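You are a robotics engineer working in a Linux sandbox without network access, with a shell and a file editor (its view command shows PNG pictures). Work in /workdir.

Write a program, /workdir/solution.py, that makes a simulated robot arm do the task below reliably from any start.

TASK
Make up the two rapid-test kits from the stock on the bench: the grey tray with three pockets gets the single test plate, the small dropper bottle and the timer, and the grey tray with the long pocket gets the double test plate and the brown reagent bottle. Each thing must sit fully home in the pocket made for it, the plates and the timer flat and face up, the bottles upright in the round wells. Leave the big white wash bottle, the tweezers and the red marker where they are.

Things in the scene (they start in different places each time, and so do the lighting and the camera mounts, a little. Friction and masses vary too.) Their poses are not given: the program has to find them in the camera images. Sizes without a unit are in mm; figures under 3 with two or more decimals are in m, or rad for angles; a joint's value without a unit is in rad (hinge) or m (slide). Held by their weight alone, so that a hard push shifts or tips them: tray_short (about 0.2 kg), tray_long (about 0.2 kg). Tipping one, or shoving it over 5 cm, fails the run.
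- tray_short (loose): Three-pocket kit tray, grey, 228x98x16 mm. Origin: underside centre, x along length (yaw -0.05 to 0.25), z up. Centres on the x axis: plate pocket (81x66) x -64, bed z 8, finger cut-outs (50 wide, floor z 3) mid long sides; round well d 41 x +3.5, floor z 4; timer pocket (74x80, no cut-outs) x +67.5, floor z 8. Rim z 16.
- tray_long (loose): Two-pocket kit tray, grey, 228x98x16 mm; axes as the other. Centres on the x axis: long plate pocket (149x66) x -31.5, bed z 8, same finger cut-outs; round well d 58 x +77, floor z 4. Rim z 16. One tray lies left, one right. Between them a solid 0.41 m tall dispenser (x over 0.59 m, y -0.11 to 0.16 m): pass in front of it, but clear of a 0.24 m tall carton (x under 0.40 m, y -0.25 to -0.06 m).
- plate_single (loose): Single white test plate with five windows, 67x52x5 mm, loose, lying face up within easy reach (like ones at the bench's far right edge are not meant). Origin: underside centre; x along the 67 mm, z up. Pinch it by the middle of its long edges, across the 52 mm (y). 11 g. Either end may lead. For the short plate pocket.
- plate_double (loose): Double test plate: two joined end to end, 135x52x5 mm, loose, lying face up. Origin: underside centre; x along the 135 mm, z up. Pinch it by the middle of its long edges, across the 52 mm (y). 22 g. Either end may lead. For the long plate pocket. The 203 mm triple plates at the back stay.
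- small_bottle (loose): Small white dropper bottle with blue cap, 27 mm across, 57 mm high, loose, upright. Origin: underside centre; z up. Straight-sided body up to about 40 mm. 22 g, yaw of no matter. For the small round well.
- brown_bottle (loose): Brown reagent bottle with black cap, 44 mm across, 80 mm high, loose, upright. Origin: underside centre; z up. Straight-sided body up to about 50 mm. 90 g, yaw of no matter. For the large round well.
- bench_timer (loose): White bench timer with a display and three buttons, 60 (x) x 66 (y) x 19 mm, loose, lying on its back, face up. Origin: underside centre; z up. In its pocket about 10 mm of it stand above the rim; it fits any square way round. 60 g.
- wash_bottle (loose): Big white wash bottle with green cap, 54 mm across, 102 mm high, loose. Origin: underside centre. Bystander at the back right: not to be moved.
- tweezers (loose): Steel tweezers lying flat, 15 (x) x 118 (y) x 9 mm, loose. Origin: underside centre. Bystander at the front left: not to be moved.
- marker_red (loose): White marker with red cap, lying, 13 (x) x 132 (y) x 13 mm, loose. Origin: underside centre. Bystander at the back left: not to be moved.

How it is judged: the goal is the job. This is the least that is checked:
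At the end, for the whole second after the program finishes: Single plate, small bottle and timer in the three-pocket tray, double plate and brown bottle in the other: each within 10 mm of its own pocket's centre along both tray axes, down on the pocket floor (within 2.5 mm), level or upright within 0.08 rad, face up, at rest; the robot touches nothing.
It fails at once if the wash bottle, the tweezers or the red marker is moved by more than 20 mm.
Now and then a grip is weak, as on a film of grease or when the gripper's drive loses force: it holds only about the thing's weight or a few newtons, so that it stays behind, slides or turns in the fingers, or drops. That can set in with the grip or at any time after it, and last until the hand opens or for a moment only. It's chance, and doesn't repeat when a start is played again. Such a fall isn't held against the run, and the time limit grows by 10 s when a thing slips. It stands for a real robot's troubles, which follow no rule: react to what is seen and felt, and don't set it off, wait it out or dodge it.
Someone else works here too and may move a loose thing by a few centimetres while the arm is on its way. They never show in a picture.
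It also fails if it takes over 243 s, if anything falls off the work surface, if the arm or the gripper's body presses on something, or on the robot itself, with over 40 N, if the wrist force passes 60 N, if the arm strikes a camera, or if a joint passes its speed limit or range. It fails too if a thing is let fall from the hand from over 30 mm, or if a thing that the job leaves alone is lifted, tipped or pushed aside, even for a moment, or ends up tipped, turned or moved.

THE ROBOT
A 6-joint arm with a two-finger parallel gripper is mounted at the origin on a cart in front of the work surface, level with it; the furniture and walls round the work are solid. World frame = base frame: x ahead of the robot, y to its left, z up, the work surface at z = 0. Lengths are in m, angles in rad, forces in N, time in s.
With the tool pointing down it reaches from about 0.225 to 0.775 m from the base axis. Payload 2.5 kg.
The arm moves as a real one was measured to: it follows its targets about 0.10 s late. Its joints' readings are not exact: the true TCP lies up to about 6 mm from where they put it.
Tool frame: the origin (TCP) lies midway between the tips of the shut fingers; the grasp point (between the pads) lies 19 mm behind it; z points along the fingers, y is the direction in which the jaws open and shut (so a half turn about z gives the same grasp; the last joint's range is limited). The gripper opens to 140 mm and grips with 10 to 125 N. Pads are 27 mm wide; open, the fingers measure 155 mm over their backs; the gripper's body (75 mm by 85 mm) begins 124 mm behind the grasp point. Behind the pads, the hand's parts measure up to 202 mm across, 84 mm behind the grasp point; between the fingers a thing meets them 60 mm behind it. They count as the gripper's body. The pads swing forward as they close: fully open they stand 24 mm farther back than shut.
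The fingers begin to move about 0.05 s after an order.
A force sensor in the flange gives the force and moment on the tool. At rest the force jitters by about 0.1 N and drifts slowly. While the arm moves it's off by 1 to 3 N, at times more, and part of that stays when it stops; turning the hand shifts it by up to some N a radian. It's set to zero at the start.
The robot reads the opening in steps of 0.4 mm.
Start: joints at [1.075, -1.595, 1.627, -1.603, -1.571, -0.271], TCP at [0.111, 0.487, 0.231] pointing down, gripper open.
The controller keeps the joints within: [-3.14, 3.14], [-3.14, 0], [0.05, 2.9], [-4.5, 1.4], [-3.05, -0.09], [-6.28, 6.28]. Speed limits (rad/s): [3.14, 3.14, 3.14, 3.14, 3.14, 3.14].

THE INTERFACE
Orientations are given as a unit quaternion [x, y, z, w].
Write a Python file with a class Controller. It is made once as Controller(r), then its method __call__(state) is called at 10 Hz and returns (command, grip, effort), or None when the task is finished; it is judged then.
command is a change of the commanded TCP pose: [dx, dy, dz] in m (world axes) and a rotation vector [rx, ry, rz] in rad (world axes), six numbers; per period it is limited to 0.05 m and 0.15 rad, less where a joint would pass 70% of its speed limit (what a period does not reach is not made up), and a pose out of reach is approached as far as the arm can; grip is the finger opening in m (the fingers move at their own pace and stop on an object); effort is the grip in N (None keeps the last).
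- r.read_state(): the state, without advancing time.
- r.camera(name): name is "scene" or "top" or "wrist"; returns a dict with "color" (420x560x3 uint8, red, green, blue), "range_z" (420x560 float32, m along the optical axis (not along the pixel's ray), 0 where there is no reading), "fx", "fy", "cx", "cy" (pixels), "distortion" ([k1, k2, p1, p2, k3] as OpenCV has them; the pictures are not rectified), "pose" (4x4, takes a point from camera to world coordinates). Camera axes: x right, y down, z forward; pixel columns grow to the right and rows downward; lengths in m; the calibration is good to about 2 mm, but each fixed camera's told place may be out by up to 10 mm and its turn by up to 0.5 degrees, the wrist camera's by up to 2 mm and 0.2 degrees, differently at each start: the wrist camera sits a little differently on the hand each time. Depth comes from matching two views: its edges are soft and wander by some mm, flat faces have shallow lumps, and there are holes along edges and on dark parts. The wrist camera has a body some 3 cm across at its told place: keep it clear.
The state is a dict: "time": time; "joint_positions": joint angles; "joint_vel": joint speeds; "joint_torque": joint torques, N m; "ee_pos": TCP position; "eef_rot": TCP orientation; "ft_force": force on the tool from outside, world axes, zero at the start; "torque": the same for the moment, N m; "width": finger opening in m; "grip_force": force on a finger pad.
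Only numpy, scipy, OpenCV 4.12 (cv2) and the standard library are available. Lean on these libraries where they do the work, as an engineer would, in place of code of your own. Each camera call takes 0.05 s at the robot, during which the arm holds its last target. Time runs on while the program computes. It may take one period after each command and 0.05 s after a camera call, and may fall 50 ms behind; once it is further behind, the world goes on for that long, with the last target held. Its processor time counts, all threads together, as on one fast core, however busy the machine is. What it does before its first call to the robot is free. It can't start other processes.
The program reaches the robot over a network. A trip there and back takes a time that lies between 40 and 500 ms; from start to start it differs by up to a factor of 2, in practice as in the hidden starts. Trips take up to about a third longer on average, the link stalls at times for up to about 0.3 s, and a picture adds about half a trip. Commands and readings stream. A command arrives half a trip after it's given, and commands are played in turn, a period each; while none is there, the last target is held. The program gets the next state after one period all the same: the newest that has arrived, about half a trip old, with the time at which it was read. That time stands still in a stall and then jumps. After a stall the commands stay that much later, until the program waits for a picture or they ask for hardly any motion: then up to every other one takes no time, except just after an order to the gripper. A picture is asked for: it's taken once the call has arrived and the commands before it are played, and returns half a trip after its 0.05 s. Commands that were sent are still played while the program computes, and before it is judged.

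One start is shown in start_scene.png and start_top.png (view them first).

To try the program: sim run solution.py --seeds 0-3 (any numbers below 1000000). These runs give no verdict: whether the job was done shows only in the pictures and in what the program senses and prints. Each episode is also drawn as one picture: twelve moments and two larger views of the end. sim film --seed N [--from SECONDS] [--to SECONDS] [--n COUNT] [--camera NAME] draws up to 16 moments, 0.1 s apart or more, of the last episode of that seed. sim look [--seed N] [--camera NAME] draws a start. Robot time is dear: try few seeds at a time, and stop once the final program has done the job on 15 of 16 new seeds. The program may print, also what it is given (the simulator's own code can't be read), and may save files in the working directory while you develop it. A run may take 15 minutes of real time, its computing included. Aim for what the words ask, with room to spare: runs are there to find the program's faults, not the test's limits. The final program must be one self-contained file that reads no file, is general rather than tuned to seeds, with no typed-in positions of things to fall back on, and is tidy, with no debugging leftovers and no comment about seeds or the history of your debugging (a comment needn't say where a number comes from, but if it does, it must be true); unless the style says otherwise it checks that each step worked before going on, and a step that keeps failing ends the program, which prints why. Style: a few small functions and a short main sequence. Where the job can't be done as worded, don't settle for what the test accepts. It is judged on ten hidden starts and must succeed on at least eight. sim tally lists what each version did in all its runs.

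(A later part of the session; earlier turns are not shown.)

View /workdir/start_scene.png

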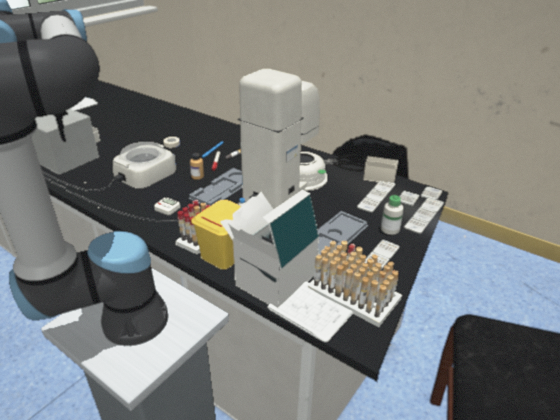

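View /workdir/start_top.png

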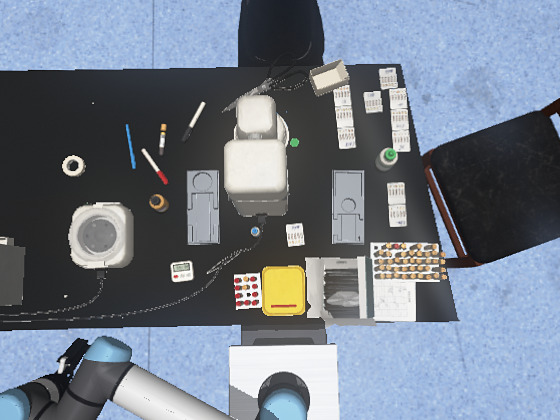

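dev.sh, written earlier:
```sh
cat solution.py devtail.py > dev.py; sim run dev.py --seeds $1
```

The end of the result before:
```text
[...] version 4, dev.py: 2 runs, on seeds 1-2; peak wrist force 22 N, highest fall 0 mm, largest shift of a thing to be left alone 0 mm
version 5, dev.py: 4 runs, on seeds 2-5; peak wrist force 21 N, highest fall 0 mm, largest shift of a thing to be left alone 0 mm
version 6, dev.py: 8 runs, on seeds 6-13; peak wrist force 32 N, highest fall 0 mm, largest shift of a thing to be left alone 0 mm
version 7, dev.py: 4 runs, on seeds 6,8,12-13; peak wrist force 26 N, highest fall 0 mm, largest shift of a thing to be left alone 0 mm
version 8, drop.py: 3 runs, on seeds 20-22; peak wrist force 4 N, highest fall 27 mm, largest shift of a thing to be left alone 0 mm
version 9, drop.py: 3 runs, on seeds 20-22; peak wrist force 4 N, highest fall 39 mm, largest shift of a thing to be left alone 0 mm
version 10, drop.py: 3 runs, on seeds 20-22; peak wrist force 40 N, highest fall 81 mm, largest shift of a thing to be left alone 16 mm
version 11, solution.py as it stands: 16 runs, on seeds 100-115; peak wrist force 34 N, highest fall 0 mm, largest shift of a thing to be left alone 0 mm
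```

View /workdir/m2.png

View /workdir/pics/film_46_109.png

```bash
cd /workdir && sed -n 1,480p solution.py
```

```bash
cd /workdir && sed -n 480,940p solution.py; cat dev.sh devtail.py lg.py
```

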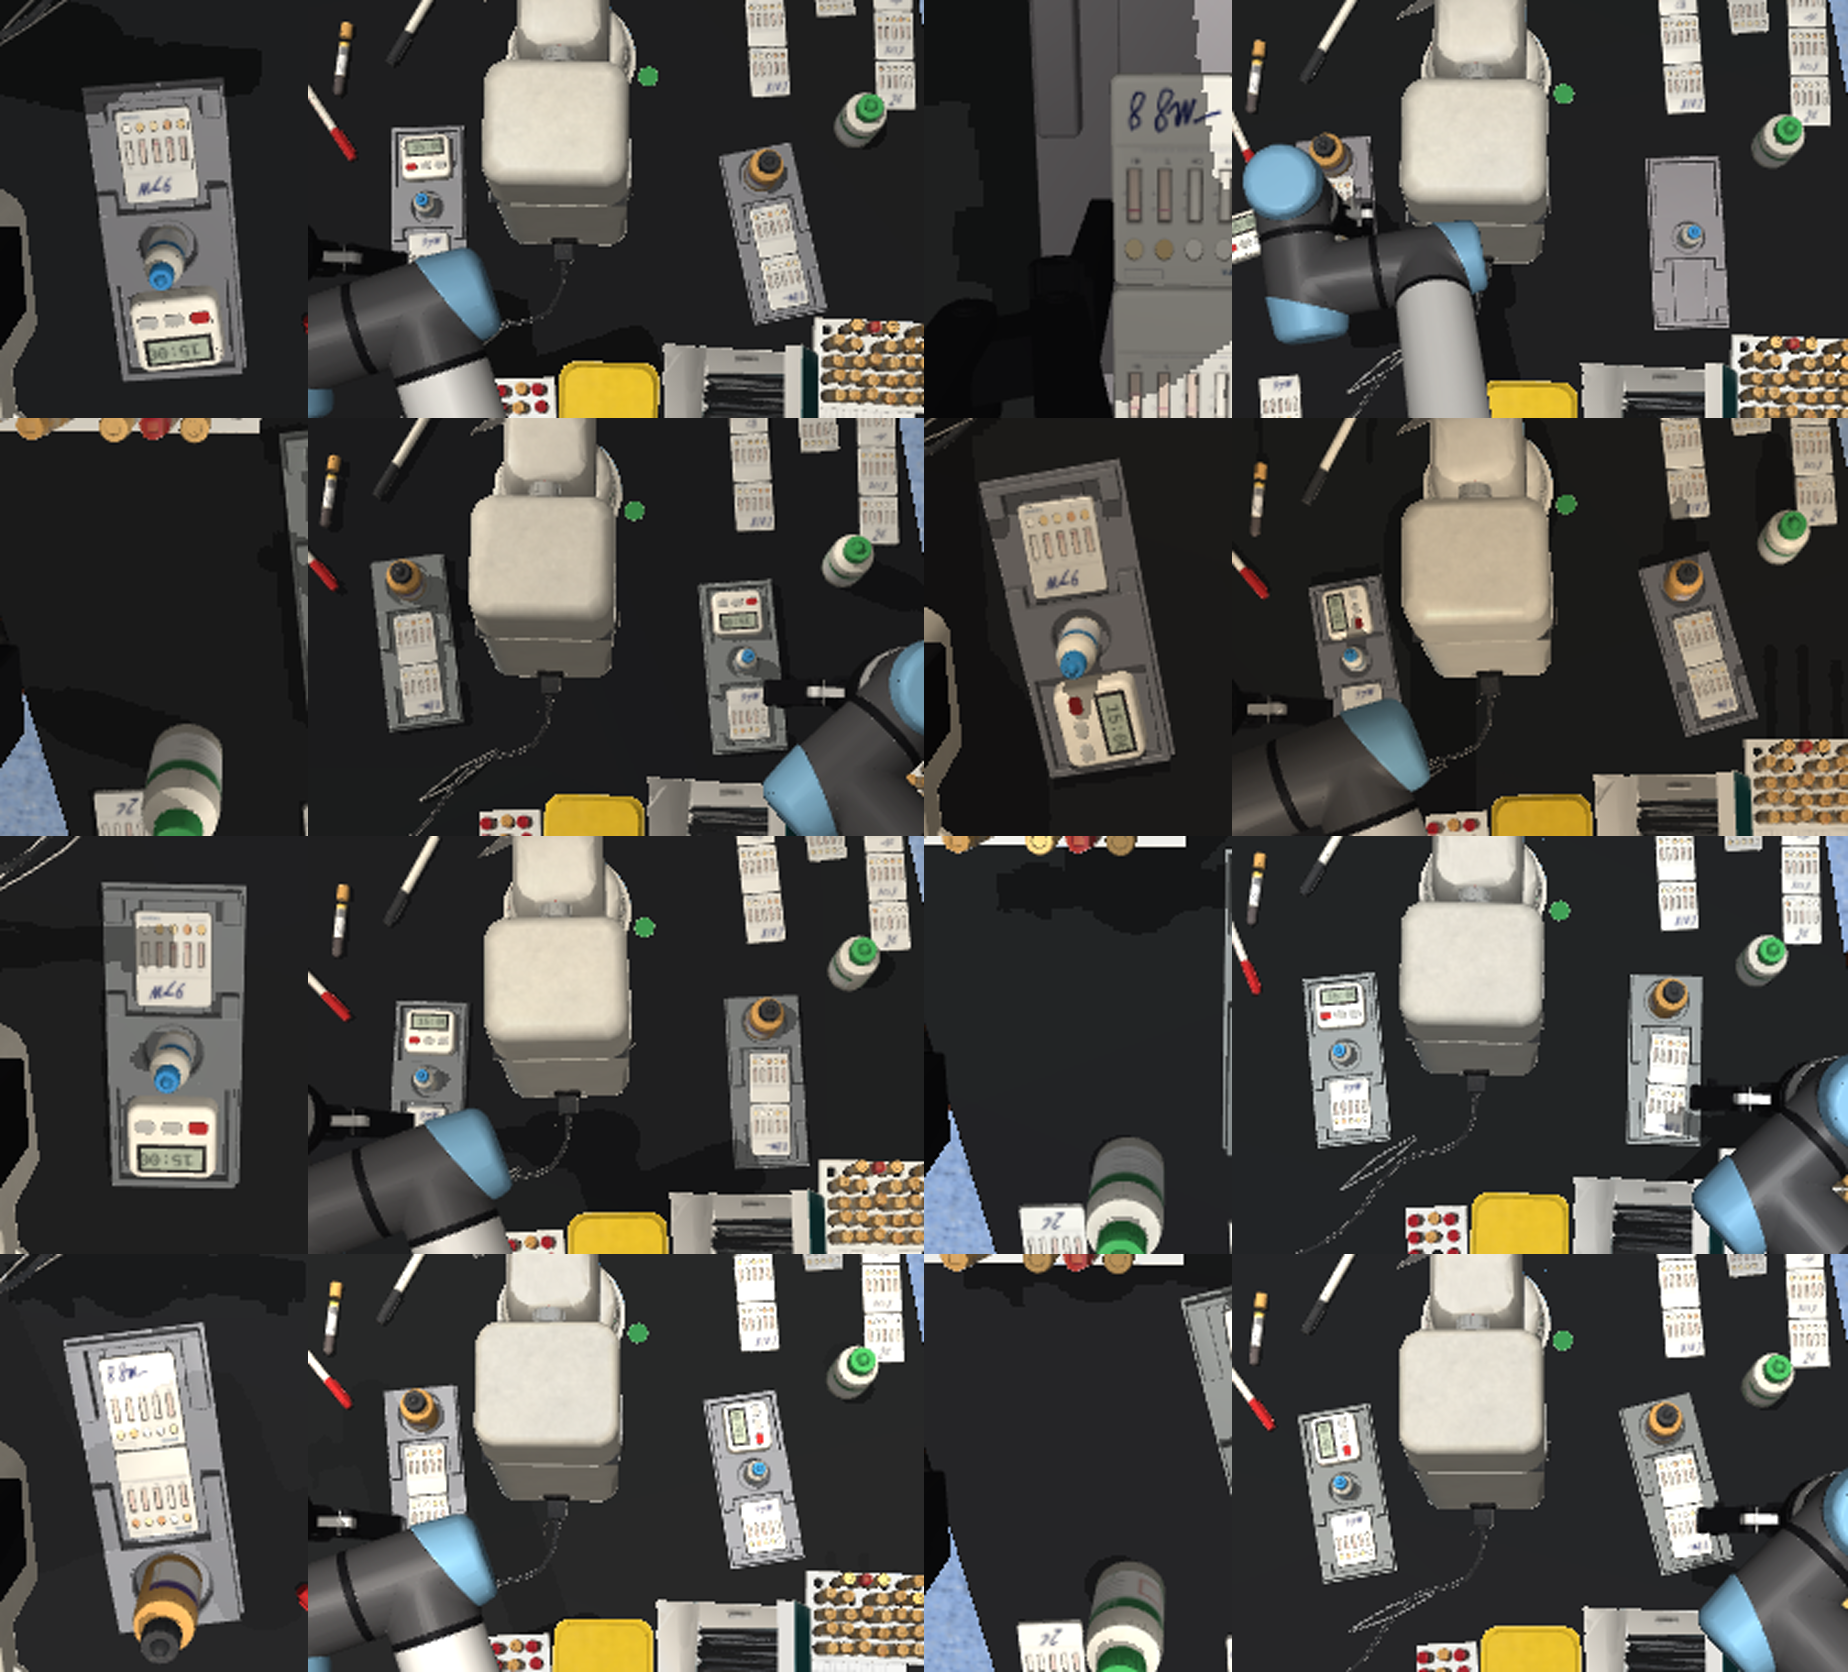

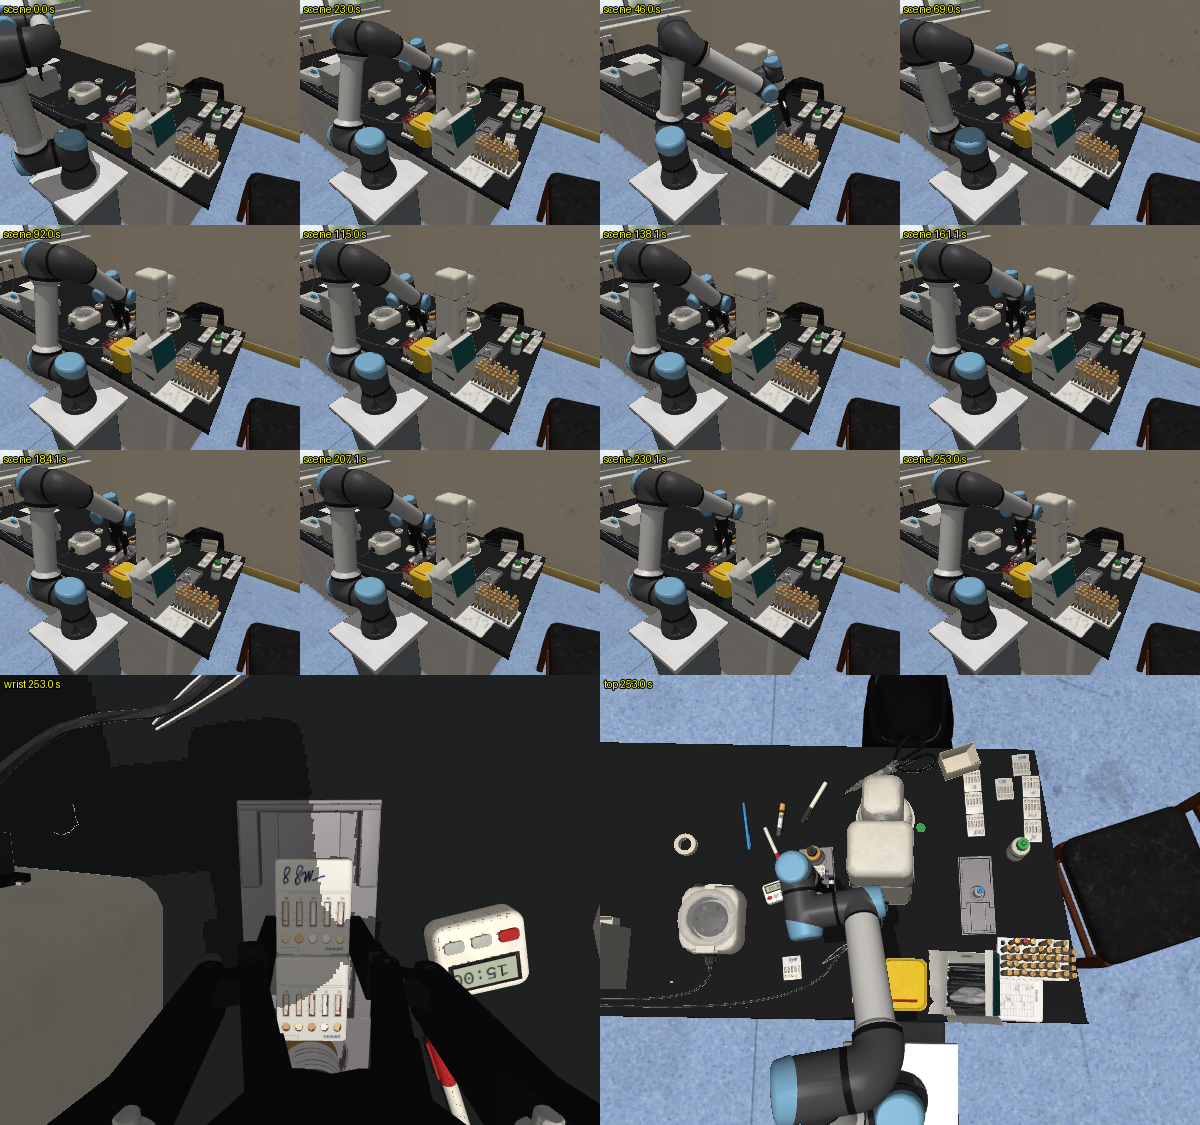

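```text
"""Make up the two rapid-test kits.

Each wrist picture becomes a height map over the bench. Trays and things are found by
fitting height templates to it; the same maps say where the hand and the arm may go.

A hand pose is [x, y, z, heading, lean]: the heading points from the tool axis to the wrist
camera, and the hand leans that way about its jaw axis. The pose of a thing is
[x, y, z, yaw], with z the height of its underside over the bench. Units: m, rad, N.
"""
import itertools
from collections import namedtuple

import cv2
import numpy as np
from scipy import ndimage, sparse
from scipy.sparse.csgraph import dijkstra
from scipy.spatial.transform import Rotation

# pocket, floor: its place in the tray; tip: how far up the thing the fingertips end;
# turns: the ways round it can be gripped and fits; top: (radii, heights) of its upper face
# as the camera sees it.
Thing = namedtuple("Thing", "name size tray pocket floor tip turns top")
ROUND = 24
THINGS = (
    Thing("brown bottle", (.044, .044), "long", .077, .004, .034, ROUND,
          ((0, .0135, .014, .022), (.090, .086, .069, .064))),
    Thing("small bottle", (.027, .027), "short", .0035, .004, .025, ROUND,
          ((0, .0085, .009, .0135), (.066, .061, .050, .046))),
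    Thing("double plate", (.135, .052), "long", -.0315, .008, .0006, 2, ((0,), (.005,))),
    Thing("timer", (.060, .066), "short", .0675, .008, .010, 4, ((0,), (.0172,))),
    Thing("single plate", (.067, .052), "short", -.064, .008, .0006, 2, ((0,), (.005,))),
)
TRAYS = ("short", "long")
TRAY_SIZE, RIM = (.228, .098), .016
DISPENSER = (.59, .90, -.11, .16, .41)       # keep-out boxes: x0, x1, y0, y1, height
CARTON = (.10, .40, -.25, -.06, .24)
# Hand poses from which the wrist camera sees the left, middle and right of the bench.
SURVEY = ((.46, .30, .28, np.pi, .05), (.42, .04, .29, np.pi, 0), (.48, -.27, .28, np.pi, .1))
STOCK_AREA = ((.49, .02), (.21, .46))        # centre and half size of what is in easy reach

CELL, ORIGIN, GRID = .002, np.array([.10, -.66]), (400, 680)
TALL = .10                                   # nothing of the job stands higher
EFFORT = 20
CRUISE = .115                                # the empty hand travels over the bottles
LEANS = np.linspace(-.36, .36, 19)
NUDGES = .0035 * np.array([[0, 0], [1, 0], [-1, 0], [0, 1], [0, -1]])
MAX_TRIES = 5


class Failure(Exception):
    """The job cannot go on."""


class Retry(Exception):
    """This attempt at a thing has failed."""


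class Slip(Retry):
    """The opening has changed while the hand held something."""


# ---------------------------------------------------------------- geometry

def wrap(angle):
    return (angle + np.pi) % (2 * np.pi) - np.pi


def turned(xy, angle):
    c, s = np.cos(angle), np.sin(angle)
    return np.asarray(xy) @ np.array([[c, s], [-s, c]])


def orientation(pose):
    return Rotation.from_euler("xyz", [np.pi, pose[4], pose[3]])


def swing(width):
    """How far the fingertips stand behind the TCP: they move on a 100 mm arc."""
    return .0999 - np.sqrt(.01 - (width / 2 - .0049) ** 2)


def lookup(grid, x, y):
    """Values of a map, of whatever resolution, at world coordinates."""
    rows, cols = grid.shape
    scale = rows / (GRID[0] * CELL)
    i = np.clip(((x - ORIGIN[0]) * scale).astype(np.int32), 0, rows - 1)
    j = np.clip(((y - ORIGIN[1]) * scale).astype(np.int32), 0, cols - 1)
    return grid.take(i * cols + j)


CENTRES = (np.moveaxis(np.indices(GRID), 0, -1) + .5) * CELL + ORIGIN


def footprint(pose, size, grow):
    """Mask of the map cells under a rectangle."""
    corners = (np.array(size) / 2 + grow) * [[1, 1], [1, -1], [-1, -1], [-1, 1]]
    cells = (turned(corners, pose[3]) + pose[:2] - ORIGIN) / CELL
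    return cv2.fillConvexPoly(np.zeros(GRID, np.uint8), cells[:, ::-1].astype(np.int32), 1) > 0


# ---------------------------------------------------------------- seeing

# inside: the points that are to lie at their heights, within tolerance; the others are to lie
# lower by drop. unseen: the cost of a hidden point; least_seen: the share that must agree.
Template = namedtuple("Template", "points heights inside tolerance drop unseen least_seen")
Fit = namedtuple("Fit", "pose slope misfit")


def tray_heights(tray, points):
    """Height of an empty tray at points of its own frame."""
    u, v = points[..., 0], points[..., 1]
    heights = np.full(u.shape, RIM)
    for thing in (t for t in THINGS if t.tray == tray):
        along, across = abs(u - thing.pocket), abs(v)
        length, width = np.add(thing.size, .014) / 2
        if thing.turns == ROUND:
            heights[np.hypot(along, across) < length] = thing.floor
            continue
        pocket = (along < length) & (across < width)
        heights[pocket] = thing.floor
        if thing.turns == 2:
            heights[(pocket | (along < .025)) & (across > .021)] = .003
    return np.where((abs(points) < np.divide(TRAY_SIZE, 2)).all(-1), heights, 0)


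def scatter(size):
    return np.random.default_rng(0).uniform(-1, 1, (3000, 2)) * (np.divide(size, 2) + .007)


def tray_template(tray):
    points = scatter(TRAY_SIZE)
    return Template(points, tray_heights(tray, points), np.ones(len(points), bool), .005, 1, .45, .12)


def thing_template(thing):
    """The upper face, and round it a band that must lie well below its edge."""
    points = scatter(thing.size)
    radius = np.hypot(*points.T)
    half = np.divide(thing.size, 2) - (.002 if thing.turns == 4 else 0)   # the timer is rounded
    inside = radius < half[0] if thing.turns == ROUND else (abs(points) < half).all(1)
    tolerance, drop = (.007, .03) if thing.turns == ROUND else (.004, .004)
    return Template(points, np.interp(radius, *thing.top), inside, tolerance, drop, .7, .2)


TEMPLATES = {**{t: tray_template(t) for t in TRAYS}, **{t: thing_template(t) for t in THINGS}}


def tool_points(shot, hand):
    """Smoothed depth of a wrist picture, and its points in the tool frame."""
    depth = cv2.medianBlur(shot["range_z"], 5)
    camera = np.array([[shot["fx"], 0, shot["cx"]], [0, shot["fy"], shot["cy"]], [0, 0, 1]])
    rays, _ = cv2.initInverseRectificationMap(camera, shot["distortion"], None, np.eye(3),
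                                              depth.shape[::-1], cv2.CV_32FC2)
    points = cv2.transform(np.dstack([rays * depth[..., None], depth]), shot["pose"][:3])
    return depth, (points - hand[:3]) @ orientation(hand).as_matrix()


def camera_offset(shot, hand, width):
    """The wrist camera's error along the jaws, from where it sees the two open pads."""
    x, y, z = tool_points(shot, hand)[1].reshape(-1, 3).T
    faces = y[(abs(x) < .009) & (abs(z + swing(width) + .03) < .02) & (abs(abs(y) - width / 2) < .006)]
    if min((faces > 0).sum(), (faces < 0).sum()) < 50:
        raise Failure("the wrist camera does not see the fingers")
    return (np.median(faces[faces > 0]) + np.median(faces[faces < 0])) / 2


def world_points(shot, hand, width, offset):
    """Points of a wrist picture and their brightness, less the hand and the depth edges."""
    depth, points = tool_points(shot, hand)
    points[..., 1] -= offset
    x, y, z = np.moveaxis(points, -1, 0)
    pads = (abs(x) < .019) & (abs(y) > width / 2 - .004) & (z < .006 - swing(width))
    links = (abs(x) < .04) & (z < -.072)
    own = (pads | links) & (abs(y) < .11) & (depth > 0)
    step = cv2.morphologyEx(depth, cv2.MORPH_GRADIENT, np.ones((3, 3), np.uint8))
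    keep = (depth > 0) & (step < .04 * depth) & ~ndimage.maximum_filter(own, 7)
    keep = cv2.morphologyEx(keep.astype(np.uint8), cv2.MORPH_OPEN, np.ones((3, 3), np.uint8)) > 0
    return orientation(hand).apply(points[keep]) + hand[:3], shot["color"].max(2)[keep]


def bench_plane(points, brightness):
    """Coefficients of z = a x + b y + c for the dark bench top."""
    points = points[(abs(points[:, 2]) < .015) & (brightness < 100)][::20]
    if len(points) < 200:
        raise Failure("the wrist camera does not see the bench")
    basis = np.c_[points[:, :2], np.ones(len(points))]
    plane = np.array([0, 0, np.median(points[:, 2])])
    for band in (.004, .002, .0015, .001):
        near = abs(points[:, 2] - basis @ plane) < band
        plane = np.linalg.lstsq(basis[near], points[near, 2], rcond=None)[0]
    return plane


def height_map(points):
    """The greatest height seen in each cell; NaN where nothing is seen."""
    cells = np.floor((points[:, :2] - ORIGIN) / CELL).astype(int)
    on_map = ((cells >= 0) & (cells < GRID)).all(1)
    grid = np.full(GRID[0] * GRID[1], -np.inf, np.float32)
    np.maximum.at(grid, cells[on_map] @ (GRID[1], 1), points[on_map, 2])
    return np.where(np.isinf(grid), np.nan, grid).reshape(GRID)


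def bench_maps(shot, hand, width, offset):
    """Heights of obstacles, heights without the dark hanging cables, and the bench's z."""
    points, brightness = world_points(shot, hand, width, offset)
    plane = bench_plane(points, brightness)
    points[:, 2] -= points[:, :2] @ plane[:2] + plane[2]
    dark = brightness < 1.8 * np.median(brightness[abs(points[:, 2]) < .001])
    cable = dark & (points[:, 2] > RIM + .005) & (points[:, 2] < .08)
    things = height_map(points[~cable])
    thin = ~dark & (points[:, 2] > .0012)                # the tweezers hardly show in depth
    points[thin, 2] = np.maximum(points[thin, 2], .009)
    return height_map(points), things, plane @ np.r_[hand[:2], 1]


def residuals(grid, template, places, yaw, which):
    """Seen less expected heights of some template points, a row for each place."""
    u, v = turned(template.points[which], yaw).T
    return lookup(grid, places[:, :1] + u, places[:, 1:2] + v) - template.heights[which]


def misfits(template, errors, count):
    """0 for a point that agrees with the template, 1 for one that doesn't, NaN if unseen."""
    off = np.minimum(abs(errors) / template.tolerance, 1)
    off[errors > .014] = np.nan                          # something else is in the way
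    high = np.fmax(np.minimum(1 + errors / template.drop, 1), 0)
    return np.where(template.inside[:count], off, high)


def underside_heights(grid, template, places, levels):
    """Those places where the middle of the template may lie between levels, and its z there."""
    if levels[0] == levels[1]:
        return places, np.full(len(places), levels[0])
    radius = np.hypot(*template.points.T)
    middle = np.flatnonzero(radius < .6 * radius[~template.inside].min())[:15]
    samples = np.sort(residuals(grid, template, places, 0, middle))
    seen = np.isfinite(samples).sum(1)
    z = samples[np.arange(len(seen)), seen // 2]
    possible = (seen >= 4) & (z > levels[0] - .003) & (z < levels[1] + .003)
    return places[possible], z[possible]


def match(grid, template, guess, reach, turn, levels):
    """Best fit within reach and turn of a guess, coarse to fine; None if nothing fits."""
    pose, reach = np.array(guess, float), np.broadcast_to(reach, 2)
    radius = template.points[:, 0].max()
    for step, count in ((max(.004, radius / 20), 200), (.002, 1000), (.0007, 3000)):
        axes = [np.arange(-(n := np.ceil(r / step)), n + 1) * step for r in reach]
        places = pose[:2] + np.stack(np.meshgrid(*axes), -1).reshape(-1, 2)
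        places, z = underside_heights(grid, template, places, levels)
        if not len(places):
            return None
        yaws = pose[3] + np.linspace(-turn, turn, 2 * int(np.ceil(turn * radius / step)) + 1)
        costs = [np.nan_to_num(misfits(template, residuals(grid, template, places, yaw, slice(count))
                                       - z[:, None], count), nan=template.unseen).mean(1) for yaw in yaws]
        i, j = np.unravel_index(np.argmin(costs), np.shape(costs))
        pose = np.r_[places[j], z[j], yaws[i]]
        reach, turn = (step, step), min(turn, step / radius)
    fit = judge(grid, template, pose)
    return fit if fit and levels[0] - .003 < fit.pose[2] < levels[1] + .003 else None


def judge(grid, template, pose):
    """Refine height and slope at a pose; None unless enough is seen and most of it agrees."""
    errors = residuals(grid, template, pose[None, :2], pose[3], slice(None))[0] - pose[2]
    basis = np.c_[template.points, np.ones(len(errors))]
    plane = np.zeros(3)
    for band in (2, 1, .5):
        near = template.inside & (abs(errors - basis @ plane) < band * template.tolerance)
        if near.sum() < template.least_seen * template.inside.sum():
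            return None
        plane = np.linalg.lstsq(basis[near], errors[near], rcond=None)[0]
    off = misfits(template, errors - basis @ plane, len(errors))
    if np.nanmean(off) > .4 or np.nanmean(off[template.inside]) > .55:
        return None
    misfit = np.nan_to_num(off, nan=template.unseen).mean()
    return Fit(pose + [0, 0, plane[2], 0], np.hypot(*plane[:2]), misfit)


def without_trays(grid, trays):
    """The map with the trays' own surfaces flattened, so that only their contents show."""
    grid = grid.copy()
    for tray, pose in trays.items():
        under = footprint(pose, TRAY_SIZE, 0)
        expected = tray_heights(tray, turned(CENTRES[under] - pose[:2], -pose[3]))
        grid[under] = np.where(abs(grid[under] - expected) < .002, 0, grid[under])
    return grid


def find_tray(grid, tray, guess, reach, turn):
    """Fit a tray, leaving out what stands above its rim or lies at the height of a plate in it."""
    low = np.where((grid > RIM + .004) | (abs(grid - .013) < .0015), np.nan, grid)
    return match(low, TEMPLATES[tray], np.r_[guess[:2], 0, guess[3]], reach, turn, (0, 0))


def find_thing(grid, thing, guess, reach, levels):
    turn = 0 if thing.turns == ROUND else np.pi / 2
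    fit = match(grid, TEMPLATES[thing], guess, reach, turn, levels)
    return fit if fit and fit.misfit < .32 else None


def find_all(grid):
    """Fits of both trays and all five things in a map of the whole bench."""
    centre, reach = STOCK_AREA
    anywhere, fits = np.r_[centre, 0, .1], {}
    for tray in TRAYS:
        fits[tray] = find_tray(grid, tray, anywhere + [.06, 0, 0, 0], (.10, .36), .25)
        if not fits[tray]:
            raise Failure(f"the {tray} tray is not to be seen")
    grid = without_trays(grid, {tray: fits[tray].pose for tray in TRAYS})
    grid[(CENTRES < (CARTON[1], CARTON[3])).all(-1)] = 0     # paperwork beside the carton
    areas = [(anywhere, reach, (0, .001))]
    areas += [(fits[tray].pose, (.13, .08), (0, RIM)) for tray in TRAYS]
    for thing in THINGS:
        found = [fit for area in areas if (fit := find_thing(grid, thing, *area))]
        if not found:
            raise Failure(f"the {thing.name} is not to be seen the right way up")
        fits[thing] = min(found, key=lambda fit: fit.misfit)
        grid[footprint(fits[thing].pose, thing.size, .002)] = np.nan
    return fits


def pocket_pose(thing, tray):
    return np.r_[tray[:2] + turned([thing.pocket, 0], tray[3]), thing.floor, tray[3]]


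def is_home(thing, fit, tray):
    offset = fit.pose - pocket_pose(thing, tray)
    level = thing.turns == ROUND or fit.slope < .04
    return level and abs(turned(offset[:2], -tray[3])).max() < .012 and abs(offset[2]) < .003


# ---------------------------------------------------------------- keeping clear

def obstacle_map(grid):
    """The seen heights, with the dispenser and the carton made whole."""
    ground = np.maximum(np.nan_to_num(grid), 0)
    x, y = np.moveaxis(CENTRES, -1, 0)
    front = (ground > .14) & (x > .48) & (y > DISPENSER[2]) & (y < DISPENSER[3])
    ground[np.maximum.accumulate(front, 0)] = DISPENSER[4]
    for x0, x1, y0, y1, top in (DISPENSER, CARTON):
        box = (x > x0) & (x < x1) & (y > y0) & (y < y1)
        ground[box] = np.maximum(ground[box], top)
    return ground


def surely_solid(ground):
    """The tall obstacles, less the part of the dispenser that is seen ahead of its stated place."""
    dispenser = ndimage.maximum_filter(ground > DISPENSER[4] - .001, 15)
    return np.where((ground < .08) | (dispenser & (CENTRES[..., 0] < DISPENSER[0])), 0, ground)


def hand_discs(width):
    """The hand as discs: tool x, tool y, distance behind the TCP, radius, half thickness."""
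    pad, tip = width / 2 + .004, swing(width)
    discs = [(0, 0, back, .04, .02) for back in np.arange(.163, .35, .03)]
    discs += [(.079, -.007, .225, .016, .016), (.055, 0, .235, .016, .016)]
    for side in (1, -1):
        discs += [(0, side * pad, tip, .004, 0), (0, side * (pad + .012), tip + .08, .016, .015),
                  (0, side * (pad / 2 + .033), .125, .016, .02), (0, side * .052, .165, .016, .02)]
        for edge in (1, -1):
            discs += [(edge * .0135, side * pad, tip, .004, 0),
                      (edge * .0135, side * (pad + .004), tip + .045, .004, .02),
                      (edge * .022, side * .027, .16, .016, .02)]
    return discs


def robot_discs(poses, width, load):
    """Discs of hand, wrist, forearm and load: x, y, underside relative to the TCP, radius."""
    x, y, _, heading, lean = poses.T
    ahead = np.array([np.cos(heading), np.sin(heading), 0 * x])
    across = np.array([ahead[1], -ahead[0], 0 * x])
    up = np.array([[0], [0], [1]])
    tcp = np.array([x, y, 0 * x])
    axis, forward = np.sin(lean) * ahead + np.cos(lean) * up, np.cos(lean) * ahead - np.sin(lean) * up
    for u, v, back, radius, half in hand_discs(width):
        p = tcp + u * forward + v * across + back * axis
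        yield p[0], p[1], p[2] - half, radius
    for u, v, z in load:
        p = tcp + u * ahead + v * across
        yield p[0], p[1], z, .004
    wrist = tcp + .344 * axis                            # link lengths of a UR5e
    pan = np.arctan2(wrist[1], wrist[0]) - np.arcsin(.133 / np.hypot(*wrist[:2]))
    outward, left = (np.array([np.cos(a), np.sin(a), 0 * a]) for a in (pan, pan + np.pi / 2))
    link = np.cross(left, axis, axis=0)
    knuckle = wrist - .1 * link / np.linalg.norm(link, axis=0)
    for inward, right in ((-.05, 0), (0, 0), (0, .05), (0, .1), (0, .145), (.05, .126), (.1, .126)):
        p = knuckle - inward * outward - right * left
        yield p[0], p[1], p[2] - .055, .04


def obstacles_met(ground, poses, width, margin, load=()):
    """For each disc: the height of what lies under it, and its own underside over the TCP."""
    coarse, grown = cv2.dilate(ground, np.ones((2, 2), np.uint8))[1::2, 1::2], {}
    for x, y, underside, radius in robot_discs(poses, width, load):
        if radius not in grown:
            size = 2 * round((radius + margin) / (2 * CELL) - .5) + 1
            grown[radius] = cv2.dilate(coarse, cv2.getStructuringElement(cv2.MORPH_ELLIPSE, (size, size)))
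        yield lookup(grown[radius], x, y), underside


def lowest_z(ground, poses, width, margin, load=()):
    """The least TCP height over the bench at which nothing is touched."""
    return np.max([top - underside for top, underside
                   in obstacles_met(ground, poses, width, margin, load)], 0)


def crowding(ground, poses, width):
    """Cost of standing at poses: grows as things come near, tall and solid ones above all."""
    cost = 0
    for grid, (margin, weight) in itertools.product(
            (ground, surely_solid(ground)), ((.002, 3), (.007, 1), (.012, .3), (.018, .05))):
        for top, underside in obstacles_met(grid, poses, width, margin):
            intrusion = np.clip((top - underside - poses[:, 2] - .003) / .004, 0, 1)
            cost = cost + weight * intrusion * np.where(top > TALL, 5, 1.5)
    return cost


def hand_poses(thing, pose):
    """Hand poses that hold the thing at a pose, by heading and by lean."""
    heading, lean = np.meshgrid(pose[3] + np.arange(thing.turns) * 2 * np.pi / thing.turns,
                                LEANS, indexing="ij")
    back = .015 * np.tan(lean)                           # keeps the pads' contact central
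    z = pose[2] + thing.tip + .0135 * abs(np.sin(lean)) - swing(min(thing.size)) * np.cos(lean)
    return np.stack([pose[0] - back * np.cos(heading), pose[1] - back * np.sin(heading),
                     z, heading, lean], -1)


def opening(thing):
    return min(thing.size) + .02


def height(thing):
    return thing.top[1][0]


def carry_height(thing):
    """Low, so that a drop does little harm; bottles get room to slide a little."""
    return .04 if thing.turns == ROUND else .03


def load_points(thing, pose, hand, hang):
    """Points over the underside of a held thing: ahead of, across from and over the TCP."""
    u, v = (np.linspace(-side / 2, side / 2, 3 + int(side / .06) * 2) for side in thing.size)
    points = turned(np.stack(np.meshgrid(u, v), -1).reshape(-1, 2), pose[3]) + pose[:2]
    return np.c_[turned(points - hand[:2], -hand[3]) * [1, -1], np.full(len(points), -hang)]


def near_heading(heading, current):
    """The same heading, as near the current one as the last joint allows."""
    heading = current + wrap(heading - current)
    return heading - 2 * np.pi * ((heading > 4.9) * 1 - (heading < -4.4))


def choose_grasp(ground, thing, source, target, hand, reluctance):
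    """Hand poses for picking and for placing with one lean, and the cost of sharing that lean.

    Reluctance is the extra cost of leaving the heading and lean that the hand now has.
    """
    picks, places = hand_poses(thing, source), hand_poses(thing, target)
    shape = picks.shape[:2]
    picks[..., 3] = near_heading(picks[..., 3], hand[3])
    at_pick = crowding(ground, feeling_poses(thing, picks).reshape(-1, 5), opening(thing)).reshape(shape)
    above_tray = np.where(ground > RIM + .005, ground, 0)
    at_place = crowding(above_tray, places.reshape(-1, 5), opening(thing) - .008).reshape(shape)
    turn, tilt = abs(picks[..., 3] - hand[3]), abs(LEANS - hand[4])
    effort = 3 * abs(LEANS) + .3 * turn + .5 * tilt + reluctance * ((turn > .2) | (tilt > .05))
    headings = near_heading(places[None, ..., 3], picks[:, None, :, 3])
    cost = (at_pick + effort)[:, None] + at_place + .3 * abs(headings - picks[:, None, :, 3])
    i, j, k = np.unravel_index(np.argmin(cost), cost.shape)
    places[j, k, 3] = headings[i, j, k]
    return picks[i, k], places[j, k], at_pick[i, k] + at_place[j, k] - at_pick.min() - at_place.min()


def feeling_poses(thing, picks):
    """How deep the open hand goes for a pick: beside flat things, down to their underside."""
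    return picks - [0, 0, 0 if thing.turns == ROUND else thing.tip, 0, 0]


def sidestep(ground, thing, pick):
```

```text
def sidestep(ground, thing, pick):
    """The pick pose, shifted along the jaws if that takes a finger off something."""
    shifts = np.array([0, .005, -.005])
    picks = pick + np.outer(shifts, np.r_[turned([0, 1], pick[3]), 0, 0, 0])
    return picks[np.argmin(crowding(ground, feeling_poses(thing, picks), opening(thing)) + 600 * abs(shifts))]


def cheapest_route(places, costs, heights, first, last):
    """Flat indices of the cheapest way through a three-dimensional lattice."""
    index = np.arange(len(places)).reshape(costs.shape)
    pairs = []
    for move in itertools.product((-1, 0, 1), repeat=3):
        if move > (0, 0, 0):
            ends = [tuple(slice(max(0, s * m), n + min(0, s * m)) for m, n in zip(move, index.shape))
                    for s in (1, -1)]
            pairs.append([index[end].ravel() for end in ends])
    a, b = np.hstack(pairs)
    weights = np.linalg.norm(places[a] - places[b], axis=1) * (costs.take(a) + costs.take(b)) / 2
    graph = sparse.csr_matrix((weights + abs(heights[a] - heights[b]), (a, b)), (len(places),) * 2)
    _, previous = dijkstra(graph, False, last, return_predecessors=True)
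    route = [first]
    while route[-1] != last:
        route.append(previous[route[-1]])
    return route


def places_of(poses):
    """Points of the space that routes are sought in: x, y and the heading as a length."""
    return np.asarray(poses)[:, [0, 1, 3]] * (1, 1, .06)


def poses_at(places, start, goal):
    """Poses at such points, z and lean blended from start to goal; and the way to the nearer end."""
    gone, left = (np.linalg.norm(places - end, axis=1) for end in places_of([start, goal]))
    poses = start + (gone / (gone + left + 1e-9))[:, None] * (goal - start)
    poses[:, [0, 1, 3]] = places / (1, 1, .06)
    return poses, np.minimum(gone, left)


def plan_route(ground, start, goal, width, load):
    """A smooth route that needs little height, above all with a load."""
    ends = places_of([start, goal])
    step, least, height_cost = (.012, goal[2], 60) if len(load) else (.02, CRUISE, 4)
    low, high = ends.min(0) - .06, ends.max(0) + .06
    low[0] = np.clip(low[0], .28, .38)                   # takes in the way past the dispenser
    lattice = np.stack(np.meshgrid(*[np.arange(a, b, step) for a, b in zip(low, high)], indexing="ij"), -1)
    places = lattice.reshape(-1, 3)
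    poses, _ = poses_at(places, start, goal)
    needed = np.mean([np.maximum(lowest_z(ground, poses, width, margin, load), least)
                      for margin in (.007, .016)], 0)
    costs = 1 + height_cost * needed + 100 * (needed > .33) + 100 * (np.hypot(*places[:, :2].T) > .73)
    first, last = (np.argmin(np.linalg.norm(places - end, axis=1)) for end in ends)
    route = cheapest_route(places, costs.reshape(lattice.shape[:3]), needed, first, last)
    places = ndimage.zoom(np.vstack([ends[0], places[route[1:-1]], ends[1]]), (4, 1), order=1)
    return np.vstack([ends[0], ndimage.gaussian_filter1d(places, 4, 0, mode="nearest"), ends[1]])


def plan_path(ground, start, goal, width, load):
    """Poses from above start to above goal that clear everything; z counts from the bench."""
    places = plan_route(ground, start, goal, width, load)
    poses, from_end = poses_at(places, start, goal)
    needed = lowest_z(ground, poses, width, .008, load) + .012
    for within, checked in ((.045, load), (.025, ())):   # the ends may be tight; the load fits there
        needed = np.where(from_end < within, lowest_z(ground, poses, width, .002, checked) + .005, needed)
    least = goal[2] if len(load) else np.clip(CRUISE, poses[:, 2], poses[:, 2] + from_end)
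    way = np.r_[0, np.cumsum(np.linalg.norm(np.diff(places, axis=0), axis=1))]
    ramps = np.maximum(needed, least) - 1.5 * np.maximum(abs(way[:, None] - way) - .008, 0)
    poses[:, 2] = ramps.max(1)
    return poses


def free_spot(ground, pose):
    """A pose on the roomiest bare patch of bench near a pose."""
    room = ndimage.distance_transform_edt(ground < .005) * CELL
    headroom = ndimage.distance_transform_edt(ground < .13) * CELL
    score = np.minimum(room, .075) + .3 * np.minimum(headroom, .16)
    score -= .03 * np.linalg.norm(CENTRES - pose[:2], axis=-1)
    score[(abs(CENTRES - STOCK_AREA[0]) > np.subtract(STOCK_AREA[1], .05)).any(-1)] = -1
    return np.r_[CENTRES[np.unravel_index(np.argmax(score), GRID)], 0, 0]


# ---------------------------------------------------------------- moving

class Arm:
    """Motion steps. Each is a generator of the commands for successive periods."""

    def __init__(self, state):
        self.state = state
        self.rotation = Rotation.from_quat(state["eef_rot"])
        x_axis = self.rotation.as_matrix()[:, 0]
        self.pose = np.r_[state["ee_pos"], np.arctan2(x_axis[1], x_axis[0]), 0]
        self.grip = self.width = state["width"]
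        self.holding = False

    def step(self, pose):
        rotation = orientation(pose)
        command = np.r_[pose[:3] - self.pose[:3], (rotation * self.rotation.inv()).as_rotvec()]
        self.pose, self.rotation = np.array(pose), rotation
        yield command, self.grip, EFFORT
        if self.holding and abs(self.state["width"] - self.width) > .004:
            raise Slip("it slipped in the fingers")

    def wait(self, periods, until=lambda: False):
        for _ in range(periods):
            if until():
                return True
            yield from self.step(self.pose)
        return until()

    def follow(self, poses, speed):
        poses = np.vstack([self.pose, poses])
        moves = np.diff(poses, axis=0)
        seconds = np.maximum(np.linalg.norm(moves[:, :3], axis=1) / speed,
                             np.hypot(moves[:, 3] / 1.2, moves[:, 4] / .7))
        clock = np.r_[0, np.cumsum(seconds + 1e-9)]
        periods, ramp = int(np.ceil(clock[-1] * 10)), 2 + round(speed * 8)
        for t in np.cumsum(np.convolve(np.ones(periods), np.ones(ramp))) * clock[-1] / (periods * ramp):
            yield from self.step(np.array([np.interp(t, clock, column) for column in poses.T]))

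    def move_z(self, z, speed=.12):
        if abs(z - self.pose[2]) > 1e-4:
            yield from self.follow(np.r_[self.pose[:2], z, self.pose[3:]], speed)

    def settle(self, within=.0006):
        """Wait until the readings show the arm at its target."""
        def there():
            return np.linalg.norm(self.state["ee_pos"] - self.pose[:3]) < within
        if not (yield from self.wait(25, there)):
            raise Failure("the arm does not reach its target")

    def feel_down(self, lowest):
        """Creep down to a contact, never more than 1.3 mm ahead of the readings."""
        yield from self.settle()
        unloaded = self.state["ft_force"][2]
        for _ in range(400):
            z = self.state["ee_pos"][2]
            if self.state["ft_force"][2] - unloaded > 3:
                yield from self.move_z(z + .0002)
                return True
            if z < lowest:
                break
            below = min(self.pose[2], max(self.pose[2] - .0005, z - .0013))
            yield from self.step(np.r_[self.pose[:2], below, self.pose[3:]])
        return False

    def open(self, width):
        self.holding = False
        self.grip = self.width = width
        if not (yield from self.wait(30, lambda: abs(self.state["width"] - width) < .002)):
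            raise Failure("the fingers do not move")

    def close(self, least, most):
        """Close gently; True if the fingers hold something of the expected width firmly."""
        while self.grip > least - .01:
            self.grip -= .005
            yield from self.step(self.pose)
        self.grip = 0
        firm = yield from self.wait(16, lambda: self.state["grip_force"] > .7 * EFFORT)
        yield from self.wait(2)
        self.width = self.state["width"]
        self.holding = firm and least - .008 < self.width < most + .004
        return self.holding

    def still_holds(self):
        """Stop, and tell from the opening whether anything is left between the fingers."""
        self.holding = False
        yield from self.wait(3)
        yield from self.settle(.002)
        self.width = self.state["width"]
        self.holding = self.width > .005
        return self.holding


# ---------------------------------------------------------------- the job

class Controller:
    def __init__(self, r):
        self.robot = r
        self.arm = Arm(r.read_state())
        self.fits = {}                                   # where trays and things were last seen
        self.ground = np.zeros(GRID, np.float32)         # heights of obstacles
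        self.level = 0.                                  # z of the bench under the hand
        self.touch_offset = None                         # felt less seen height of the bench
        self.camera_offset = None
        self.hang = self.held_yaw = 0.                   # of the held thing, relative to the hand
        self.steps = self.main()

    def __call__(self, state):
        self.arm.state = state
        try:
            return next(self.steps, None)
        except Failure as reason:
            print(f"Stopped at {state['time']:.0f} s: {reason}.")
            return None

    def picture(self):
        """Height maps of what the wrist camera sees now: one for obstacles, one for things."""
        yield from self.arm.wait(3)
        view = self.robot.camera("wrist"), self.arm.pose, self.arm.width
        if self.camera_offset is None:
            self.camera_offset = camera_offset(*view)
        *maps, self.level = bench_maps(*view, self.camera_offset)
        return maps

    def survey(self):
        """Map the bench from above and find everything on it."""
        arm, maps = self.arm, []
        views = np.array(SURVEY[::1 if arm.pose[1] > 0 else -1])
        if self.fits:
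            yield from self.travel(views[0])
            yield from arm.open(.14)
        for view in views:
            yield from arm.follow(view, .3)
            maps.append((yield from self.picture()))
        everything, things = np.swapaxes(maps, 0, 1)
        self.ground = obstacle_map(np.fmax.reduce(everything))
        nearest = np.argmin(abs(CENTRES[..., 1] - views[:, 1, None, None]) + np.isnan(things), 0)
        self.fits = find_all(np.choose(nearest, things))

    def look(self):
        """Refresh the obstacles and the trays near the hand; return the map and the trays seen."""
        everything, grid = yield from self.picture()
        loose = np.isfinite(everything) & (self.ground < TALL)
        self.ground[loose] = np.maximum(everything[loose], 0)
        seen = []
        for tray in TRAYS:
            pose = self.fits[tray].pose
            near = np.linalg.norm(pose[:2] - self.arm.pose[:2]) < .17
            if near and (fit := find_tray(grid, tray, pose, .055, .25)):
                self.fits[tray] = fit
                seen.append(tray)
        return without_trays(grid, {tray: self.fits[tray].pose for tray in TRAYS}), seen

    def forget(self, thing, pose):
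        """Take the thing being handled out of the obstacles."""
        own = (self.ground > pose[2] - .005) & (self.ground < pose[2] + TALL)
        self.ground[footprint(pose, thing.size, .005) & own] = 0

    def travel(self, goal, load=()):
        """Go round and over the obstacles to a pose whose z counts from the bench."""
        arm, up = self.arm, np.array([0, 0, self.level, 0, 0])
        path = plan_path(self.ground, arm.pose - up, goal, arm.width, load) + up
        speed = .16 if len(load) else .3
        yield from arm.move_z(path[0, 2], speed)
        yield from arm.follow(path, speed)
        yield from arm.move_z(goal[2] + self.level, speed)

    def home(self, thing):
        return is_home(thing, self.fits[thing], self.fits[thing.tray].pose)

    def spot(self, thing, reach=.06):
        """Find a thing near where it was, if need be from higher up."""
        for retry in (False, True):
            if retry:
                yield from self.arm.move_z(self.arm.pose[2] + .1, .2)
            grid, _ = yield from self.look()
            for other in set(THINGS) - {thing}:
                grid[footprint(self.fits[other].pose, other.size, -.003)] = np.nan
            if fit := find_thing(grid, thing, self.fits[thing].pose, reach * (1 + retry), (0, RIM)):
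                self.fits[thing] = fit
                return
        raise Retry("it is not where it was")

    def plan_grasp(self, thing, reluctance=0):
        """Pick pose, place pose and target: the pocket, or a free spot if no grasp suits both."""
        source, now = self.fits[thing].pose, (self.arm.pose, reluctance)
        self.forget(thing, source)
        target = pocket_pose(thing, self.fits[thing.tray].pose)
        pick, place, awkward = choose_grasp(self.ground, thing, source, target, *now)
        if awkward > 8:
            spot = free_spot(self.ground, (source + target) / 2)
            by_spot = choose_grasp(self.ground, thing, source, spot, *now)
            if by_spot[2] < awkward - 4:
                pick, place, target = *by_spot[:2], spot
        if lowest_z(surely_solid(self.ground), pick[None], opening(thing), -.003)[0] > pick[2] + .005:
            raise Failure(f"there is no room for the hand round the {thing.name}")
        return pick, place, target

    def approach(self, thing):
        """Hover over the thing until a picture from there confirms the grasp."""
        arm = self.arm
        pick, place, target = self.plan_grasp(thing)
        for reluctance in (2, 5, 10, 20):
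            hover = self.fits[thing].pose[2] + max(height(thing) + .015, .04)
            arm.grip = arm.width = min(arm.width, opening(thing))
            yield from self.travel(np.r_[pick[:2], hover, pick[3:]])
            arm.grip = arm.width = opening(thing)
            yield from self.spot(thing)
            pick, place, target = self.plan_grasp(thing, reluctance)
            if (abs(pick - arm.pose) < [.012, .012, np.inf, .2, .05]).all() and arm.pose[2] < hover + .02:
                return sidestep(self.ground, thing, pick), place, target
        raise Retry("it does not stay put")

    def feel_grip_height(self, thing, pick):
        """Feel for the ground beside a flat thing; return the z at which to close."""
        arm, on_bench = self.arm, self.fits[thing].pose[2] < .002
        closing = (swing(arm.width) - swing(min(thing.size))) * np.cos(pick[4])
        z = pick[2] + self.level + (self.touch_offset or 0)
        underside = z - closing - thing.tip
        clutter = lowest_z(self.ground, pick[None], arm.width, .002)[0] - (pick[2] - closing - thing.tip)
        doubt = .0035 if self.touch_offset is None else .0015
        yield from arm.move_z(underside + np.clip(clutter, 0, .02) + doubt, .08)
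        if not (yield from arm.feel_down(underside - .005 * on_bench)):
            return z
        error = arm.pose[2] - underside
        if on_bench and error < .0035:
            self.touch_offset = (self.touch_offset or 0) + error
            return z + error
        if error > height(thing) - .002:
            raise Retry("the fingers landed on something")
        return max(z, arm.pose[2] + closing + .0005)

    def grasp(self, thing, pick):
        """Go down round the thing, close, lift it a little and check that the grip holds."""
        arm, source = self.arm, self.fits[thing].pose
        yield from arm.follow(np.r_[pick[:2], arm.pose[2], pick[3:]], .08)
        z = pick[2] + self.level if thing.turns == ROUND else (yield from self.feel_grip_height(thing, pick))
        yield from arm.move_z(z, .1)
        if not (yield from arm.close(min(thing.size), thing.size[1])):
            raise Retry("the grip is not firm")
        self.hang, self.held_yaw = pick[2] - source[2], source[3] - pick[3]
        yield from arm.move_z(z + .012, .06)
        grid, _ = yield from self.look()
        held = self.in_hand(thing, grid)
        yield from arm.wait(1)
        if held[2] < source[2] + .008 or arm.state["grip_force"] < .5 * EFFORT:
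            raise Retry("the grip is weak")
        return held

    def in_hand(self, thing, grid):
        """Pose of the held thing; notes how far it hangs below the TCP."""
        hand = self.arm.pose
        z = hand[2] - self.level - self.hang
        guess = np.r_[hand[:2], z, self.held_yaw + hand[3]]
        grid = np.where(grid < z - .005, np.nan, grid)
        fit = match(grid, TEMPLATES[thing], guess, .016, 0, (z - height(thing) + thing.tip, z + .003))
        self.forget(thing, fit.pose if fit else guess)
        if not fit or (thing.turns != ROUND and fit.slope > .1):
            raise Retry("it is not square in the fingers")
        self.hang += z - fit.pose[2]
        along = turned(fit.pose[:2] - hand[:2], -hand[3])[0]      # sideways the jaws centre it
        return np.r_[hand[:2] + turned([along, 0], hand[3]), fit.pose[2:]]

    def carry(self, thing, held, place):
        """Take the thing over to the place pose; after a slip, see how it now sits and go on."""
        arm = self.arm
        for _ in range(3):
            goal = np.r_[place[:2], carry_height(thing) + self.hang, place[3:]]
            try:
                return (yield from self.travel(goal, load_points(thing, held, arm.pose, self.hang)))
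            except Slip:
                if not (yield from arm.still_holds()):
                    raise Retry("it dropped on the way") from None
            grid, _ = yield from self.look()
            held = self.in_hand(thing, grid)
        raise Retry("it keeps slipping")

    def line_up(self, thing, target):
        """Bring the held thing over its target, measuring both in the same picture."""
        arm = self.arm
        for _ in range(4):
            grid, seen = yield from self.look()
            held = self.in_hand(thing, grid)
            if target[2] == 0:                           # a spot on the bench needs no lining up
                return
            if thing.tray not in seen:
                yield from arm.move_z(arm.pose[2] + .04)
                continue
            error = pocket_pose(thing, self.fits[thing.tray].pose) - held
            turn = 0 if thing.turns == ROUND else wrap(error[3] * thing.turns) / thing.turns
            yield from arm.follow(arm.pose + [error[0], error[1], 0, turn, 0], .08)
            if np.hypot(*error[:2]) < .008:
                return
        raise Retry("it cannot be lined up with its pocket")

    def put_down(self, thing, support):
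        """Lower the thing until it is felt to stand; off a pocket's rim, try a little aside."""
        arm, centre = self.arm, self.arm.pose
        seated = self.level + support + self.hang
        above = self.level + (RIM if support else 0) + self.hang + .002
        for nudge in NUDGES:
            yield from arm.follow(np.r_[centre[:2] + turned(nudge, centre[3]), above, centre[3:]], .08)
            yield from arm.feel_down(seated - .003)
            if arm.pose[2] < seated + .004:
                return (yield from self.withdraw(thing))
            yield from arm.move_z(above)
        raise Retry("it does not go into its pocket")

    def withdraw(self, thing):
        """Let go and rise clear; the thing is next to be looked for under the hand."""
        arm = self.arm
        yield from arm.open(arm.width + .011 if arm.holding else opening(thing))
        yield from arm.move_z(max(arm.pose[2], self.level + max(height(thing) + .025, .05)))
        self.fits[thing] = Fit(np.r_[arm.pose[:2], 0, arm.pose[3]], 0, 1)

    def recover(self, thing):
        """After a failed attempt: set down what is still in the hand, and find the thing again."""
        arm = self.arm
        if arm.holding and (yield from arm.still_holds()):
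            arm.holding = False
            below = self.ground[footprint(arm.pose, np.full(2, max(thing.size)), .015)].max()
            by_the_cap = arm.width < min(thing.size) - .008
            slack = height(thing) - thing.tip if by_the_cap else .006
            yield from arm.move_z(min(arm.pose[2], self.level + below + self.hang + slack), .04)
            yield from arm.feel_down(self.level + self.hang - .003)
        yield from self.withdraw(thing)
        yield from self.spot(thing, .12)

    def deliver(self, thing):
        """One attempt at moving a thing, ending with a look at where it lies."""
        pick, place, target = yield from self.approach(thing)
        try:
            held = yield from self.grasp(thing, pick)
            yield from self.carry(thing, held, place)
            yield from self.line_up(thing, target)
            yield from self.put_down(thing, target[2])
        except Retry as reason:
            print(f"{self.arm.state['time']:.0f} s: trouble with the {thing.name}: {reason}.")
            yield from self.recover(thing)
        else:
            yield from self.spot(thing, .03)

    def next_thing(self):
        """Bottles first, as they are in the way of a low carry; then whatever is nearest."""
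        waiting = [thing for thing in THINGS if not self.home(thing)]
        bottles = [thing for thing in waiting if thing.turns == ROUND]
        y = 0 if bottles else self.arm.pose[1]
        return min(bottles or waiting, key=lambda t: abs(self.fits[t].pose[1] - y), default=None)

    def main(self):
        tries = dict.fromkeys(THINGS, 0)
        yield from self.survey()
        while thing := self.next_thing():
            tries[thing] += 1
            if tries[thing] > MAX_TRIES:
                raise Failure(f"the {thing.name} is not home after {MAX_TRIES} tries")
            try:
                yield from self.deliver(thing)
            except Retry as reason:
                print(f"{self.arm.state['time']:.0f} s: lost the {thing.name}: {reason}.")
                yield from self.survey()
            else:
                if not self.next_thing():
                    yield from self.survey()
        print(f"Both kits are complete after {self.arm.state['time']:.0f} s.")
cat solution.py devtail.py > dev.py; sim run dev.py --seeds $1

import pickle as _pk, time as _tm
np.set_printoptions(precision=4,suppress=True,linewidth=200)
_C=Controller
class _R:
    def __init__(s,r,c): s.r=r; s.c=c
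    def read_state(s): return s.r.read_state()
    def camera(s,n):
        im=s.r.camera(n); s.c.shots.append((s.c.arm.state['time'],im,s.c.arm.pose.copy(),s.c.arm.width)); return im
class Controller(_C):
    def __init__(s,r):
        s.shots=[];s.log=[];s.txt=[]; _C.__init__(s,_R(r,s))
    def say(s,*a): s.txt.append('%.1f '%s.arm.state['time']+' '.join(str(x) for x in a))
    def __call__(s,st):
        try: o=_C.__call__(s,st)
        except Exception:
            import traceback; print(traceback.format_exc()); o=None
        s.log.append((st,s.arm.pose.copy(),s.arm.grip))
        if o is None:
            n='d/run_%d'%int(_tm.time()*10)
            _pk.dump((s.shots,s.log),open(n+'.pkl','wb')); open(n+'.txt','w').write('\n'.join(s.txt)+'\n'); print(n)
            for t in THINGS:
                if t in s.fits:
                    f=s.fits[t];tr=s.fits[t.tray].pose;o_=f.pose-pocket_pose(t,tr);print(' ',t.name,(np.r_[turned(o_[:2],-tr[3]),o_[2]]*1000).round(1),end=';')
        return o
def _wrapgen(name):
    f=getattr(_C,name)
    def g(s,*a):
        s.say('>',name,*[getattr(x,'name',x) if not (isinstance(x,np.ndarray) and x.ndim>1) else 'load' for x in a])
        r=yield from f(s,*a)
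        if name=='spot': s.say('  seen',s.fits[a[0]].pose,'%.2f %.2f'%s.fits[a[0]][1:])
        if name=='survey':
            for k,v in s.fits.items(): s.say('  ',getattr(k,'name',k),v.pose,'%.2f %.2f'%v[1:])
        if name=='look':
            for k in r[1]: s.say('  tray',k,s.fits[k].pose,'%.2f'%s.fits[k].misfit)
        if name=='grasp': s.say('  width %.4f touch'%s.arm.width,s.touch_offset,'level %.4f'%s.level)
        return r
    setattr(Controller,name,g)
for _n in ('survey','travel','spot','approach','grasp','carry','line_up','put_down','withdraw','recover','look'): _wrapgen(_n)
def _ih(s,thing,grid):
    h=s.hang;p=_C.in_hand(s,thing,grid); s.say('  in hand',(np.r_[turned(p[:2]-s.arm.pose[:2],-s.arm.pose[3]),s.hang-h]*1000).round(1)); return p
Controller.in_hand=_ih
import pickle,sys,numpy as np
np.set_printoptions(precision=4,suppress=True,linewidth=200)
shots,log=pickle.load(open(sys.argv[1],'rb'))
for s,p,g in log:
    if float(sys.argv[2])<=s['time']<=float(sys.argv[3]): print('%.2f'%s['time'],p,'ee',s['ee_pos'],'g %.3f w %.4f F %.1f'%(g,s['width'],s['grip_force']),s['ft_force'].round(1))
```

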